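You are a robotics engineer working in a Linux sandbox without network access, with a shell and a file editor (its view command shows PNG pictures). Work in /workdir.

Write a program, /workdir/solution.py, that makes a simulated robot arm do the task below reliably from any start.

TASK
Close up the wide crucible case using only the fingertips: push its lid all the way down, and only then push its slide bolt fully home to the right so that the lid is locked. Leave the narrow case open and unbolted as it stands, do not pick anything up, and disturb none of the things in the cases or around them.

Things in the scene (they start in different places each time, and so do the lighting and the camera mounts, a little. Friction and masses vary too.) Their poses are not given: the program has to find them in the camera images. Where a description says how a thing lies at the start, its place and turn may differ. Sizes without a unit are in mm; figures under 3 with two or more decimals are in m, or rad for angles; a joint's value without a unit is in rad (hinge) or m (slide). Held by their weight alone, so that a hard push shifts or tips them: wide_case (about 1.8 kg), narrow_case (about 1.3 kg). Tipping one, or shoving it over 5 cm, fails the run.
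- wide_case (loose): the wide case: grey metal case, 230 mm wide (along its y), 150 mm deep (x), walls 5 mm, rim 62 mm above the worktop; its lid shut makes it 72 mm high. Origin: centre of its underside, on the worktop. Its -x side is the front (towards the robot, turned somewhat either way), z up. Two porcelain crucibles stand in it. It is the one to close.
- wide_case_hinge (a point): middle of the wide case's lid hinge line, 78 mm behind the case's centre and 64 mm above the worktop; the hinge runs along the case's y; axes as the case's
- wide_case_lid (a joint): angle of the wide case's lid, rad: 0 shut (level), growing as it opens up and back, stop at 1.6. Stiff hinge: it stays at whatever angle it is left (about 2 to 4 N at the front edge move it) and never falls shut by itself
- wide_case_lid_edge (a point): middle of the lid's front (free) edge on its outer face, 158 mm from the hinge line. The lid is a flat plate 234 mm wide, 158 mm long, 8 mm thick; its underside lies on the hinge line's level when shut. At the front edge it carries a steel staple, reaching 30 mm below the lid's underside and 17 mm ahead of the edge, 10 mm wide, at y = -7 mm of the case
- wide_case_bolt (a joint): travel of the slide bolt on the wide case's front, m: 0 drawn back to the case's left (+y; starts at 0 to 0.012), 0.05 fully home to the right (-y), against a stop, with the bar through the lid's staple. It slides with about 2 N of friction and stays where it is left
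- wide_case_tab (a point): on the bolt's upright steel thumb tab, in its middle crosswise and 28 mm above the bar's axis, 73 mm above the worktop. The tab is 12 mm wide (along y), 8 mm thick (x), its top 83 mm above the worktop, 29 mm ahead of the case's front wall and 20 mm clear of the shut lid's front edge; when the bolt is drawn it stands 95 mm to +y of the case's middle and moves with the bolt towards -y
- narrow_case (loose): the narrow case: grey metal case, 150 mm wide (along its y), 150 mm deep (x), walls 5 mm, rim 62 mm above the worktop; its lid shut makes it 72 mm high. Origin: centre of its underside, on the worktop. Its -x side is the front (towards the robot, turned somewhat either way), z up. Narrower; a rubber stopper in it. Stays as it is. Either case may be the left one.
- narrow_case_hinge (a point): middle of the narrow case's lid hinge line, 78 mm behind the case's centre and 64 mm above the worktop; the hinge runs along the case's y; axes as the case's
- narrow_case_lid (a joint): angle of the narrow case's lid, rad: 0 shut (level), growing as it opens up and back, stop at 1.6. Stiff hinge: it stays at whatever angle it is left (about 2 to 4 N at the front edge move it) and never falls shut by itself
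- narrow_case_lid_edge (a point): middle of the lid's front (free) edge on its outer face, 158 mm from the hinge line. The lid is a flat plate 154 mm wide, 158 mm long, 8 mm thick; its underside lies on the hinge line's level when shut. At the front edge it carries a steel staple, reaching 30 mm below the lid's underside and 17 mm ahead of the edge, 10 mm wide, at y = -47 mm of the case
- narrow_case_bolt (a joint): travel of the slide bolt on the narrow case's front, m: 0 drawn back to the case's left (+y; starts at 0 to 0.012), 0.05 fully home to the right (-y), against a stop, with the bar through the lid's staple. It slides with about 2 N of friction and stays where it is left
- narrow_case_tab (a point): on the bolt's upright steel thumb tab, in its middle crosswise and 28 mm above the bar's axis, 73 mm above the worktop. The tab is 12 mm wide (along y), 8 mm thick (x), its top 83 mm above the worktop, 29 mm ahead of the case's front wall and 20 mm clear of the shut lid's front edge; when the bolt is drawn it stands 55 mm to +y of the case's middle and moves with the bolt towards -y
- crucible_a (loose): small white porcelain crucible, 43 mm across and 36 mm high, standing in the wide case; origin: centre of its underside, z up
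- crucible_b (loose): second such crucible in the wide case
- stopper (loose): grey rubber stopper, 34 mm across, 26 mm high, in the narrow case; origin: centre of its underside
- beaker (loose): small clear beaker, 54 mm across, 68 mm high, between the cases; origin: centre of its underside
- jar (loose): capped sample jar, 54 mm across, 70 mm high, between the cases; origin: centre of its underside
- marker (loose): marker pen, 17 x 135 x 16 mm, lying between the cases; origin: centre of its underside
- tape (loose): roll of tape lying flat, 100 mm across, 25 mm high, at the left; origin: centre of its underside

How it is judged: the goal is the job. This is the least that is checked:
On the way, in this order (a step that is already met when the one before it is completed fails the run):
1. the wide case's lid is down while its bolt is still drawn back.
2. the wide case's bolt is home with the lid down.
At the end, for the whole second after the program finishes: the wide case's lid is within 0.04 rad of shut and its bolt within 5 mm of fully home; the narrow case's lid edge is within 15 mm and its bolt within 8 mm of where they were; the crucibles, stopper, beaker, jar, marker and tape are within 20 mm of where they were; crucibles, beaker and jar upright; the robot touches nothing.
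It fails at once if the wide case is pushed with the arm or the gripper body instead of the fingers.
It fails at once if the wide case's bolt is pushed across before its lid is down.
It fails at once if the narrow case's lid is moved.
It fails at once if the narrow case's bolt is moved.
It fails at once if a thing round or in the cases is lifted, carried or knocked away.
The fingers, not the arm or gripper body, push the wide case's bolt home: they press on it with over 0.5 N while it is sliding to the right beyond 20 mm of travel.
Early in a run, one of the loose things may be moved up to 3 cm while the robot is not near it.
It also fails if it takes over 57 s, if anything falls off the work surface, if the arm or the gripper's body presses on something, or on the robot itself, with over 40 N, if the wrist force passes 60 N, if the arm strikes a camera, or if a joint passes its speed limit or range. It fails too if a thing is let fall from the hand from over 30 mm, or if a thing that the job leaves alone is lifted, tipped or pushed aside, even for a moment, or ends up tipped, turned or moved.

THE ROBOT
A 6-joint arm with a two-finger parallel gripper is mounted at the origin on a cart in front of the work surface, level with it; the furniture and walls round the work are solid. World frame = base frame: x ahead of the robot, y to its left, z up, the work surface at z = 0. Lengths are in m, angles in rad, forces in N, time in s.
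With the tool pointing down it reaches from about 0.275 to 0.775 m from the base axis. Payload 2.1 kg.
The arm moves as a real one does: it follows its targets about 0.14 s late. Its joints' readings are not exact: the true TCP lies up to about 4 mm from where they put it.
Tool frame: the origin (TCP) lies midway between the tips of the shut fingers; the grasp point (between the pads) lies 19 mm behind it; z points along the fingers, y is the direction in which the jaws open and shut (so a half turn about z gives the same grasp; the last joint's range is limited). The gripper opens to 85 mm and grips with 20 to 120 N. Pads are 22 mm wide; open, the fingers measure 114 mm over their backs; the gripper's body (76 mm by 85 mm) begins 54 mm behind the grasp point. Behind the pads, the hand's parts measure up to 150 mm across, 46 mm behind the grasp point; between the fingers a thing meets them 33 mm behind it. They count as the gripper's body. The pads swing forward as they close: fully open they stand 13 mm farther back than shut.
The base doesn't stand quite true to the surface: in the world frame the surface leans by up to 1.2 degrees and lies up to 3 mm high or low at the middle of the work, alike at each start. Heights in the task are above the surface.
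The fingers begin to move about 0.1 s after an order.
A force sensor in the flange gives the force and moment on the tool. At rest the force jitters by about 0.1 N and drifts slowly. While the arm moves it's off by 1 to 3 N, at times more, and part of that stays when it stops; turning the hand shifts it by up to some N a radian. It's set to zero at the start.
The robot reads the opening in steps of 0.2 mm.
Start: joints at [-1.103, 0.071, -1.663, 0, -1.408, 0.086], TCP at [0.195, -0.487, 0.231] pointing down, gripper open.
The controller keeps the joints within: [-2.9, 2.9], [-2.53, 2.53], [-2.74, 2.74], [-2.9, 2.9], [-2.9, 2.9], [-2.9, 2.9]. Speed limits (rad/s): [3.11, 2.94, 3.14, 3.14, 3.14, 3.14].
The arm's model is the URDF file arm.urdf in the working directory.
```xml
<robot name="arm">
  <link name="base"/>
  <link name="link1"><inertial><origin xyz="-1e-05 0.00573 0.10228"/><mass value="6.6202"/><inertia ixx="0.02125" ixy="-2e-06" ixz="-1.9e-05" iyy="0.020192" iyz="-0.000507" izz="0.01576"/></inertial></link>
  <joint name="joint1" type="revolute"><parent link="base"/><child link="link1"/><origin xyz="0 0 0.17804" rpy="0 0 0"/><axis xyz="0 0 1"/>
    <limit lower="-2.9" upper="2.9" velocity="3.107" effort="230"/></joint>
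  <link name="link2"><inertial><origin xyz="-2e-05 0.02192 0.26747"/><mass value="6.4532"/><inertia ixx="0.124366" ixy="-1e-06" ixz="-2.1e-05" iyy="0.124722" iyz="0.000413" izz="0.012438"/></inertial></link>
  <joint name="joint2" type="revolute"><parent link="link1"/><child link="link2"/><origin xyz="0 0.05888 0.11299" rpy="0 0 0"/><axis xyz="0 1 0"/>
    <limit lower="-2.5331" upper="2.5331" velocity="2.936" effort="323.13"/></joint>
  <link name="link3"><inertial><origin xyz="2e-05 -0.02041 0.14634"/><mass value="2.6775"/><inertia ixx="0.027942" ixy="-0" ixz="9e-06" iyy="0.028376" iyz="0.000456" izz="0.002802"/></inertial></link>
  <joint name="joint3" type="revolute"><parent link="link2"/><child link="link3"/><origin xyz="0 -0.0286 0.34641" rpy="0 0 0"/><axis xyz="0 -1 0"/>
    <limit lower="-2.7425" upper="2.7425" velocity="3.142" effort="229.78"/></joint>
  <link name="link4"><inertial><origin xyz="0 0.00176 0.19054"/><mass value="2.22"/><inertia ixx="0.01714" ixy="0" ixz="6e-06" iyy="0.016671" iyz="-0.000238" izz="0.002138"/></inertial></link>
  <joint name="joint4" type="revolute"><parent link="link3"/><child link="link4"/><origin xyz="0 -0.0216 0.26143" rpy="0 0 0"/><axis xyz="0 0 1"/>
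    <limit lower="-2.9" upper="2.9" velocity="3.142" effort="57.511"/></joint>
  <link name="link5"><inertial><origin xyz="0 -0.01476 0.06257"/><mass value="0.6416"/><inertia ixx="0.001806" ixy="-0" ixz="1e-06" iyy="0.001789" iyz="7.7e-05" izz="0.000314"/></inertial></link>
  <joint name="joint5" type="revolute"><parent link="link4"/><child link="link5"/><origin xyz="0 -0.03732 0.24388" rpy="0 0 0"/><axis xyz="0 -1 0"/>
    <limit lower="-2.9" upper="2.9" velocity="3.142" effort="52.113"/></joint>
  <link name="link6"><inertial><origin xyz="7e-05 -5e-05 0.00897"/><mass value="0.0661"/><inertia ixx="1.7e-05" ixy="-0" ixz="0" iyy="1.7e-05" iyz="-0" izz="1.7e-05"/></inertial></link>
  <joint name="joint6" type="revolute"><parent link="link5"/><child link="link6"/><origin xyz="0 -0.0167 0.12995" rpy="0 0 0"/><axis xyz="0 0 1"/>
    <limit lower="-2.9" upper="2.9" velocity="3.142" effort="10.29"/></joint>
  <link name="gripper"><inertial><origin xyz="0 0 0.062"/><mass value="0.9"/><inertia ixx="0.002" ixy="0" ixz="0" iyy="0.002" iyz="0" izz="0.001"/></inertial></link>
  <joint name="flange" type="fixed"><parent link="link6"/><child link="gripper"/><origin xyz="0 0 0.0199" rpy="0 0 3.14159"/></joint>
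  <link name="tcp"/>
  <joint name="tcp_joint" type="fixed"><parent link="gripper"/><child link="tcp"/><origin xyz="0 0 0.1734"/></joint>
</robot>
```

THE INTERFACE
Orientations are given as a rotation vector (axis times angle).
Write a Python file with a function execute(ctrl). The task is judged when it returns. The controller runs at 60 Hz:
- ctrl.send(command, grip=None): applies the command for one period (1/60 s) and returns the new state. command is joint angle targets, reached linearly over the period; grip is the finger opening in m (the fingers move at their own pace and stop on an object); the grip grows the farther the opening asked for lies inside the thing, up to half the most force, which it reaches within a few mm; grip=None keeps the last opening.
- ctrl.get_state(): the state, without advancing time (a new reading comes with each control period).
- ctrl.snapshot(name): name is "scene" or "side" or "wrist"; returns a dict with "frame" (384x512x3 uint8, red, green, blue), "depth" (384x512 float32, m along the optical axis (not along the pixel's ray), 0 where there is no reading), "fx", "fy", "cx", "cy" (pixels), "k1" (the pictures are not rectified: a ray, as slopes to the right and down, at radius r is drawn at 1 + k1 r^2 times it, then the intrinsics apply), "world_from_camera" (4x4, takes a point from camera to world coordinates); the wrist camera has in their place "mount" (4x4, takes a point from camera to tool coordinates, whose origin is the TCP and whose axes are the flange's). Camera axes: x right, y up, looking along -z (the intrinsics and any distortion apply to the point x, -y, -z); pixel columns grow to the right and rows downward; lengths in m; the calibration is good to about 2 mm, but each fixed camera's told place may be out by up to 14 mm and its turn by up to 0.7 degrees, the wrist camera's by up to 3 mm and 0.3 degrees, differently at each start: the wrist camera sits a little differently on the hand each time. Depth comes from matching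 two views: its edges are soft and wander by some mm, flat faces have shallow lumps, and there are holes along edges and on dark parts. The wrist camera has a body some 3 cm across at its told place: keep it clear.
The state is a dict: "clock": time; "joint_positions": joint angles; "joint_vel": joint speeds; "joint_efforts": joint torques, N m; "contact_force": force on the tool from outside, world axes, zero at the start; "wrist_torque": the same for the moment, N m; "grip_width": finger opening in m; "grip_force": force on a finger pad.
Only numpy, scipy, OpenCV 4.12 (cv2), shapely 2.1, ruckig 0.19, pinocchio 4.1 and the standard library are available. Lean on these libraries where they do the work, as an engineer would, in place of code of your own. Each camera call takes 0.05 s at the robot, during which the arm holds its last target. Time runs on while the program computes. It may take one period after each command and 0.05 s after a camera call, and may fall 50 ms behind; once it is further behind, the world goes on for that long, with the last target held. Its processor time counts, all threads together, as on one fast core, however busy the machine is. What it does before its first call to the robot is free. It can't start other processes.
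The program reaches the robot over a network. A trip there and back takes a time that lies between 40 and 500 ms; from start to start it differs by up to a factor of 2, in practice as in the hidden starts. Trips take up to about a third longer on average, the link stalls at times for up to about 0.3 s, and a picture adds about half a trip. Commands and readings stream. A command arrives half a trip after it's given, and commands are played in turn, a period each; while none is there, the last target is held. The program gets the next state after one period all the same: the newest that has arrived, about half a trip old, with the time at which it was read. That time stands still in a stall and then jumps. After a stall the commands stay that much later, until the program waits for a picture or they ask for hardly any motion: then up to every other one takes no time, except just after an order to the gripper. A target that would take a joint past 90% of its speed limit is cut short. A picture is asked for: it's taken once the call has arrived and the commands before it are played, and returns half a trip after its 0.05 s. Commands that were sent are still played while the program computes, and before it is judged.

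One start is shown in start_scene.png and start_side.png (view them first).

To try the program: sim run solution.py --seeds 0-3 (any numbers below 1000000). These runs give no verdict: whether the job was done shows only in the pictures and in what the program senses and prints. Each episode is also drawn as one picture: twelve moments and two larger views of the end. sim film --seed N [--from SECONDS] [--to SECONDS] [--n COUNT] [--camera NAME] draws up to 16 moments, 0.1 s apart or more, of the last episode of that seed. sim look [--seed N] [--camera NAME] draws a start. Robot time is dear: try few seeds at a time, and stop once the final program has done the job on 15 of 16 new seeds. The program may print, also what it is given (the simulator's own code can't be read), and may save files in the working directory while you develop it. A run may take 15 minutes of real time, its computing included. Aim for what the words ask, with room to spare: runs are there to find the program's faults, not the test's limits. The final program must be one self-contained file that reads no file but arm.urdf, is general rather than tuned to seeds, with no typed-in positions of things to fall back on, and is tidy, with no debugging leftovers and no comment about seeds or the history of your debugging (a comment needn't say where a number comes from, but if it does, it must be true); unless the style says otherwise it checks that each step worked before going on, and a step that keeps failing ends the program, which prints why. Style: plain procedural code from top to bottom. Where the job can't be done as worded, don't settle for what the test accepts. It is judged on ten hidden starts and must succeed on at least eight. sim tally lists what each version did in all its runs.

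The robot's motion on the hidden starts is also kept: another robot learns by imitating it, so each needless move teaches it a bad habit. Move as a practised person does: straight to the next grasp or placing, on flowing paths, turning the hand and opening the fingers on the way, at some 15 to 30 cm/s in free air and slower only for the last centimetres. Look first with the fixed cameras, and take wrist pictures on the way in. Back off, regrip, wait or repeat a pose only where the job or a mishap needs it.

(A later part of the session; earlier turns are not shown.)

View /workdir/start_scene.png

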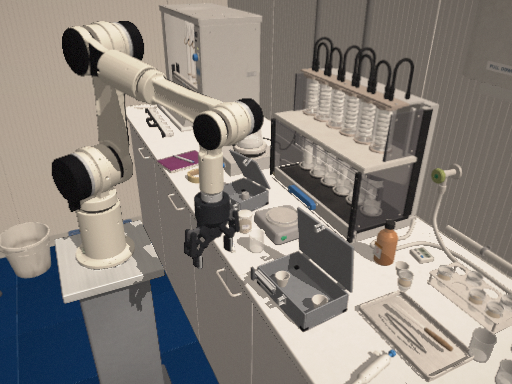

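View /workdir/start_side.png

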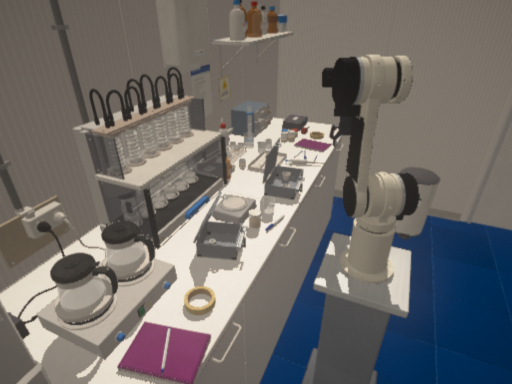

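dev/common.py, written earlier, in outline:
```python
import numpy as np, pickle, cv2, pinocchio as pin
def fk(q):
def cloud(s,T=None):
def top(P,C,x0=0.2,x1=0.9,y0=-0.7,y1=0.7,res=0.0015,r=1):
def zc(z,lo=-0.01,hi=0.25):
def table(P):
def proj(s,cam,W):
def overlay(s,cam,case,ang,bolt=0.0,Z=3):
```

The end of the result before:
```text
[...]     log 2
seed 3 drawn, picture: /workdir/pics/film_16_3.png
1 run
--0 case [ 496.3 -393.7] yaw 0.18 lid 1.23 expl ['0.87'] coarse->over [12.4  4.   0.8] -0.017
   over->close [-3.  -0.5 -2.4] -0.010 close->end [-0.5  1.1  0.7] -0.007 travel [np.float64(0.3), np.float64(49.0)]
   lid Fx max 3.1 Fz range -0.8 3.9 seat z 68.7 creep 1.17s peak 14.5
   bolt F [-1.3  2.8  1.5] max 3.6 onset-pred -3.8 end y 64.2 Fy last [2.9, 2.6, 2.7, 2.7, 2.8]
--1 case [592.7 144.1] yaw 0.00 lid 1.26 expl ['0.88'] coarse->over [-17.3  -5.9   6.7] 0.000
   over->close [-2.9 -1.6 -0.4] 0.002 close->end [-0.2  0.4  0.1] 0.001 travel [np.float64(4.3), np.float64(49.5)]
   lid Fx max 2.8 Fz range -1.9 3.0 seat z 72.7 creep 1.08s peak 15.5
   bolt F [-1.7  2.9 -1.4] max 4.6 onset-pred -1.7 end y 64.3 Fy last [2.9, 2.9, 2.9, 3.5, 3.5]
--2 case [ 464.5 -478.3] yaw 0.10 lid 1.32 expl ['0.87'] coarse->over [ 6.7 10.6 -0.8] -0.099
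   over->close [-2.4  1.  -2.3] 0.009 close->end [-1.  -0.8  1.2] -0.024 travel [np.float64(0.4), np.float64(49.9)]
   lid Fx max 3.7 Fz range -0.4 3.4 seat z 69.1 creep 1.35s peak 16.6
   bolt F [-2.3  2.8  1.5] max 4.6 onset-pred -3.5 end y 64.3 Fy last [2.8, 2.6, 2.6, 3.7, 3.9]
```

View /workdir/pics/film_16_3.png

```bash
cd /workdir/dev; cat > v8.py <<'E'
from common import *
import sys
R=[]
for g in sys.argv[1:]:
    d=pickle.load(open(f'/workdir/data/r{g}.pkl','rb'));W=[s for s in d['shots'] if s[0]=='wrist'][-2:];cl=[r for m,r in d['calls'] if m=='read_close_up'][-2:];r=[]
    for (_,s,st),(c,t) in zip(W,cl):
        T=fk(st['joint_positions']);P,m=cloud(s,s['mount']);P=P[m];f=P[(abs(P-[.008,0,-.023])<[.005,.022,.009]).all(1)];o=np.percentile(f[:,1],[4,96]);print(g,len(f),(o*1000).round(1),(o.mean()*1000).round(1))
        M=s['mount'].copy();M[1,3]-=o.mean()
        r.append(overlay(s,T@M,c,0,t,4)[560:1060,640:1640])
    R.append(np.hstack(r))
cv2.imwrite('/workdir/pics/v.png',np.vstack(R))
E
python v8.py 0 1 2
python - <<'E'
from common import *
np.set_printoptions(suppress=True,linewidth=200,precision=1)
d=pickle.load(open(f'/workdir/data/r0.pkl','rb'));c=[r for m,r in d['calls'] if m=='read_close_up'][0][0];I=np.linalg.inv(c)
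for q,s,t in [l for l in d['log'] if l[2]=='push_bolt'][::3]: print((I@fk(q))[:3,3]*1000,(I@fk(s['joint_positions']))[:3,3]*1000,s['contact_force']@c[:3,:3])
E
```

View /workdir/pics/v.png

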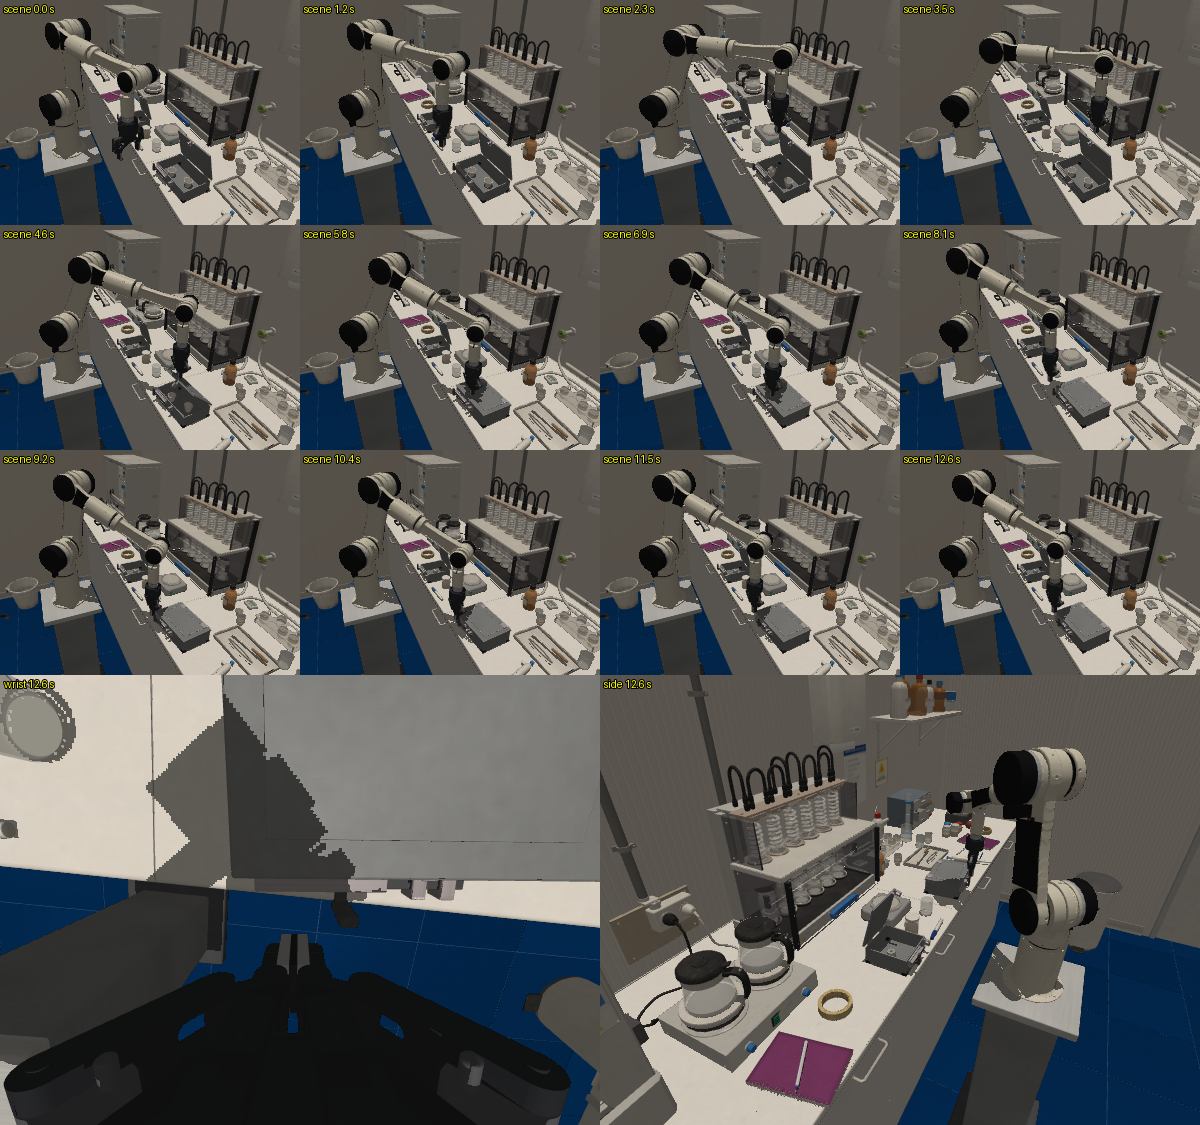

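```text
0 729 [-12.5  10.6] -1.0
0 634 [-9.5 10.5] 0.5
1 707 [-10.9  12.5] 0.8
1 674 [-10.5  12.8] 1.1
2 686 [-11.4  11.9] 0.3
2 749 [-11.1  12.3] 0.6
[-108.3  123.3  107.4] [-108.1  122.6  107.6] [ 3.8  7.9 -0.2]
[-108.3  123.3  107.2] [-108.2  122.7  107.4] [ 3.9  7.5 -0.1]
[-108.1  123.3  106.5] [-108.3  122.9  107.2] [3.9 7.8 0.3]
[-107.6  123.2  104.7] [-108.4  123.   107.1] [3.8 7.5 0.1]
[-106.8  123.1  101.4] [-108.4  123.1  107. ] [3.7 7.7 0.2]
[-105.9  123.    96.8] [-108.4  123.3  106.8] [3.8 7.8 0.2]
[-105.   122.9   91.5] [-107.9  123.1  105.8] [3.5 7.6 0.8]
[-104.4  122.8   86. ] [-107.3  122.9  104.2] [3.9 7.9 0.9]
[-104.1  122.7   80.7] [-106.6  122.7  101.7] [3.4 8.3 1.1]
[-104.   122.5   75.9] [-105.5  122.7   95.8] [3.3 8.  0.8]
[-104.   122.    71.9] [-105.   122.7   91.4] [4.2 7.8 0.3]
[-104.   120.7   68.9] [-104.6  122.9   85. ] [ 3.7  7.9 -0.1]
[-104.   118.8   67.1] [-104.5  123.    79.7] [ 3.4  8.6 -0.5]
[-104.   116.3   66.2] [-104.4  122.8   75.9] [ 3.   8.  -0.1]
[-104.   113.5   66. ] [-104.3  122.4   72.7] [ 3.2  8.  -0.3]
[-104.   110.5   66. ] [-104.3  121.3   69.1] [3.4 8.3 0.5]
[-104.   107.5   66. ] [-104.5  119.7   67.1] [ 3.3  8.3 -0.4]
[-104.   104.5   66. ] [-104.4  117.1   66.2] [ 3.8  8.4 -0.6]
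[-104.   101.5   66. ] [-104.2  113.5   66. ] [ 3.1  8.4 -0.2]
[-104.    98.5   66. ] [-104.1  110.9   66.1] [ 3.5  9.4 -0.6]
[-104.    95.5   66. ] [-104.   107.3   66. ] [ 2.5 10.9  1.1]
[-104.    92.5   66. ] [-104.   104.2   66. ] [ 2.3 10.4  0.7]
[-104.    89.5   66. ] [-104.   101.7   66. ] [ 2.5 10.6  0.7]
[-104.    86.5   66. ] [-104.    98.2   66. ] [ 2.7 10.7  0.8]
[-104.    83.5   66. ] [-104.    95.7   66. ] [ 2.3 10.   1.1]
[-104.    80.5   66. ] [-103.9   92.7   66. ] [ 2.4 10.3  1.3]
[-104.    77.5   66. ] [-103.9   89.2   66. ] [ 2.2 10.6  0.7]
[-104.    74.6   66. ] [-103.9   86.2   66.1] [ 2.5 10.5  1.3]
[-104.    72.1   66. ] [-103.9   83.7   66. ] [ 2.5 10.   1.1]
[-104.    69.9   66. ] [-103.9   80.2   66. ] [ 2.9 10.   1.5]
[-104.    68.2   66. ] [-103.9   77.8   66. ] [ 2.4 10.6  2.1]
[-104.    66.9   66. ] [-103.9   75.    66. ] [ 3.2 10.4  2.2]
[-104.    65.9   66. ] [-103.9   72.5   66. ] [ 3.7 10.4  2.5]
[-104.    65.1   66. ] [-103.9   70.4   65.9] [ 3.4 10.6  2. ]
[-104.    64.5   66. ] [-103.9   68.8   65.9] [ 3.5 10.5  2.3]
[-104.    64.2   66. ] [-103.9   67.3   65.9] [ 3.3 10.2  1.7]
[-104.   64.   66.] [-103.8   66.4   66. ] [ 3.7 10.3  1.3]
[-104.   64.   66.] [-103.9   65.6   66. ] [ 3.9 10.   1.4]
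[-104.   64.   66.] [-103.9   65.    66. ] [ 3.8 10.3  1.2]
[-104.   64.   66.] [-103.9   64.6   66. ] [ 3.9 10.4  1.3]
[-104.   64.   66.] [-103.9   64.4   66. ] [ 4.1 10.2  1.3]
[-104.   64.   66.] [-103.9   64.3   66. ] [ 4.1 10.4  0.8]
[-104.   64.   66.] [-103.9   64.3   66. ] [ 4.3 10.2  0.7]
[-104.    64.3   66.1] [-103.9   64.2   66. ] [ 4.1 10.5  0.7]
[-104.    65.    66.4] [-103.9   64.2   66. ] [ 4.2 10.4  0.5]
[-104.1   66.5   67.4] [-103.9   64.2   66. ] [ 4.2 10.3  0.6]
[-104.3   68.5   69.4] [-103.9   64.2   66. ] [ 4.8 10.4  0.3]
[-104.8   70.7   73.1] [-103.9   64.3   66.1] [ 4.1  9.1 -0.9]
[-105.6   72.8   78.4] [-104.3   64.8   66.5] [ 3.8  7.6 -0.3]
[-106.7   74.5   85. ] [-104.7   66.4   67.5] [ 4.3  7.4 -0.5]
[-107.8   75.8   91.7] [-105.3   68.5   69.7] [ 4.   7.5 -0.7]
[-108.7   76.8   97.5] [-105.8   70.7   73.4] [ 3.9  8.3 -0.4]
[-109.4   77.4  101.6] [-106.4   72.6   78.8] [3.7 7.9 0. ]
[-109.8   77.8  103.9] [-106.7   73.6   83. ] [ 4.1  7.4 -0.1]
[-110.    78.   104.8] [-107.3   74.7   89.7] [ 4.   7.3 -0.1]
[-110.   78.  105.] [-108.    75.6   96.6] [3.8 7.8 0.3]
```

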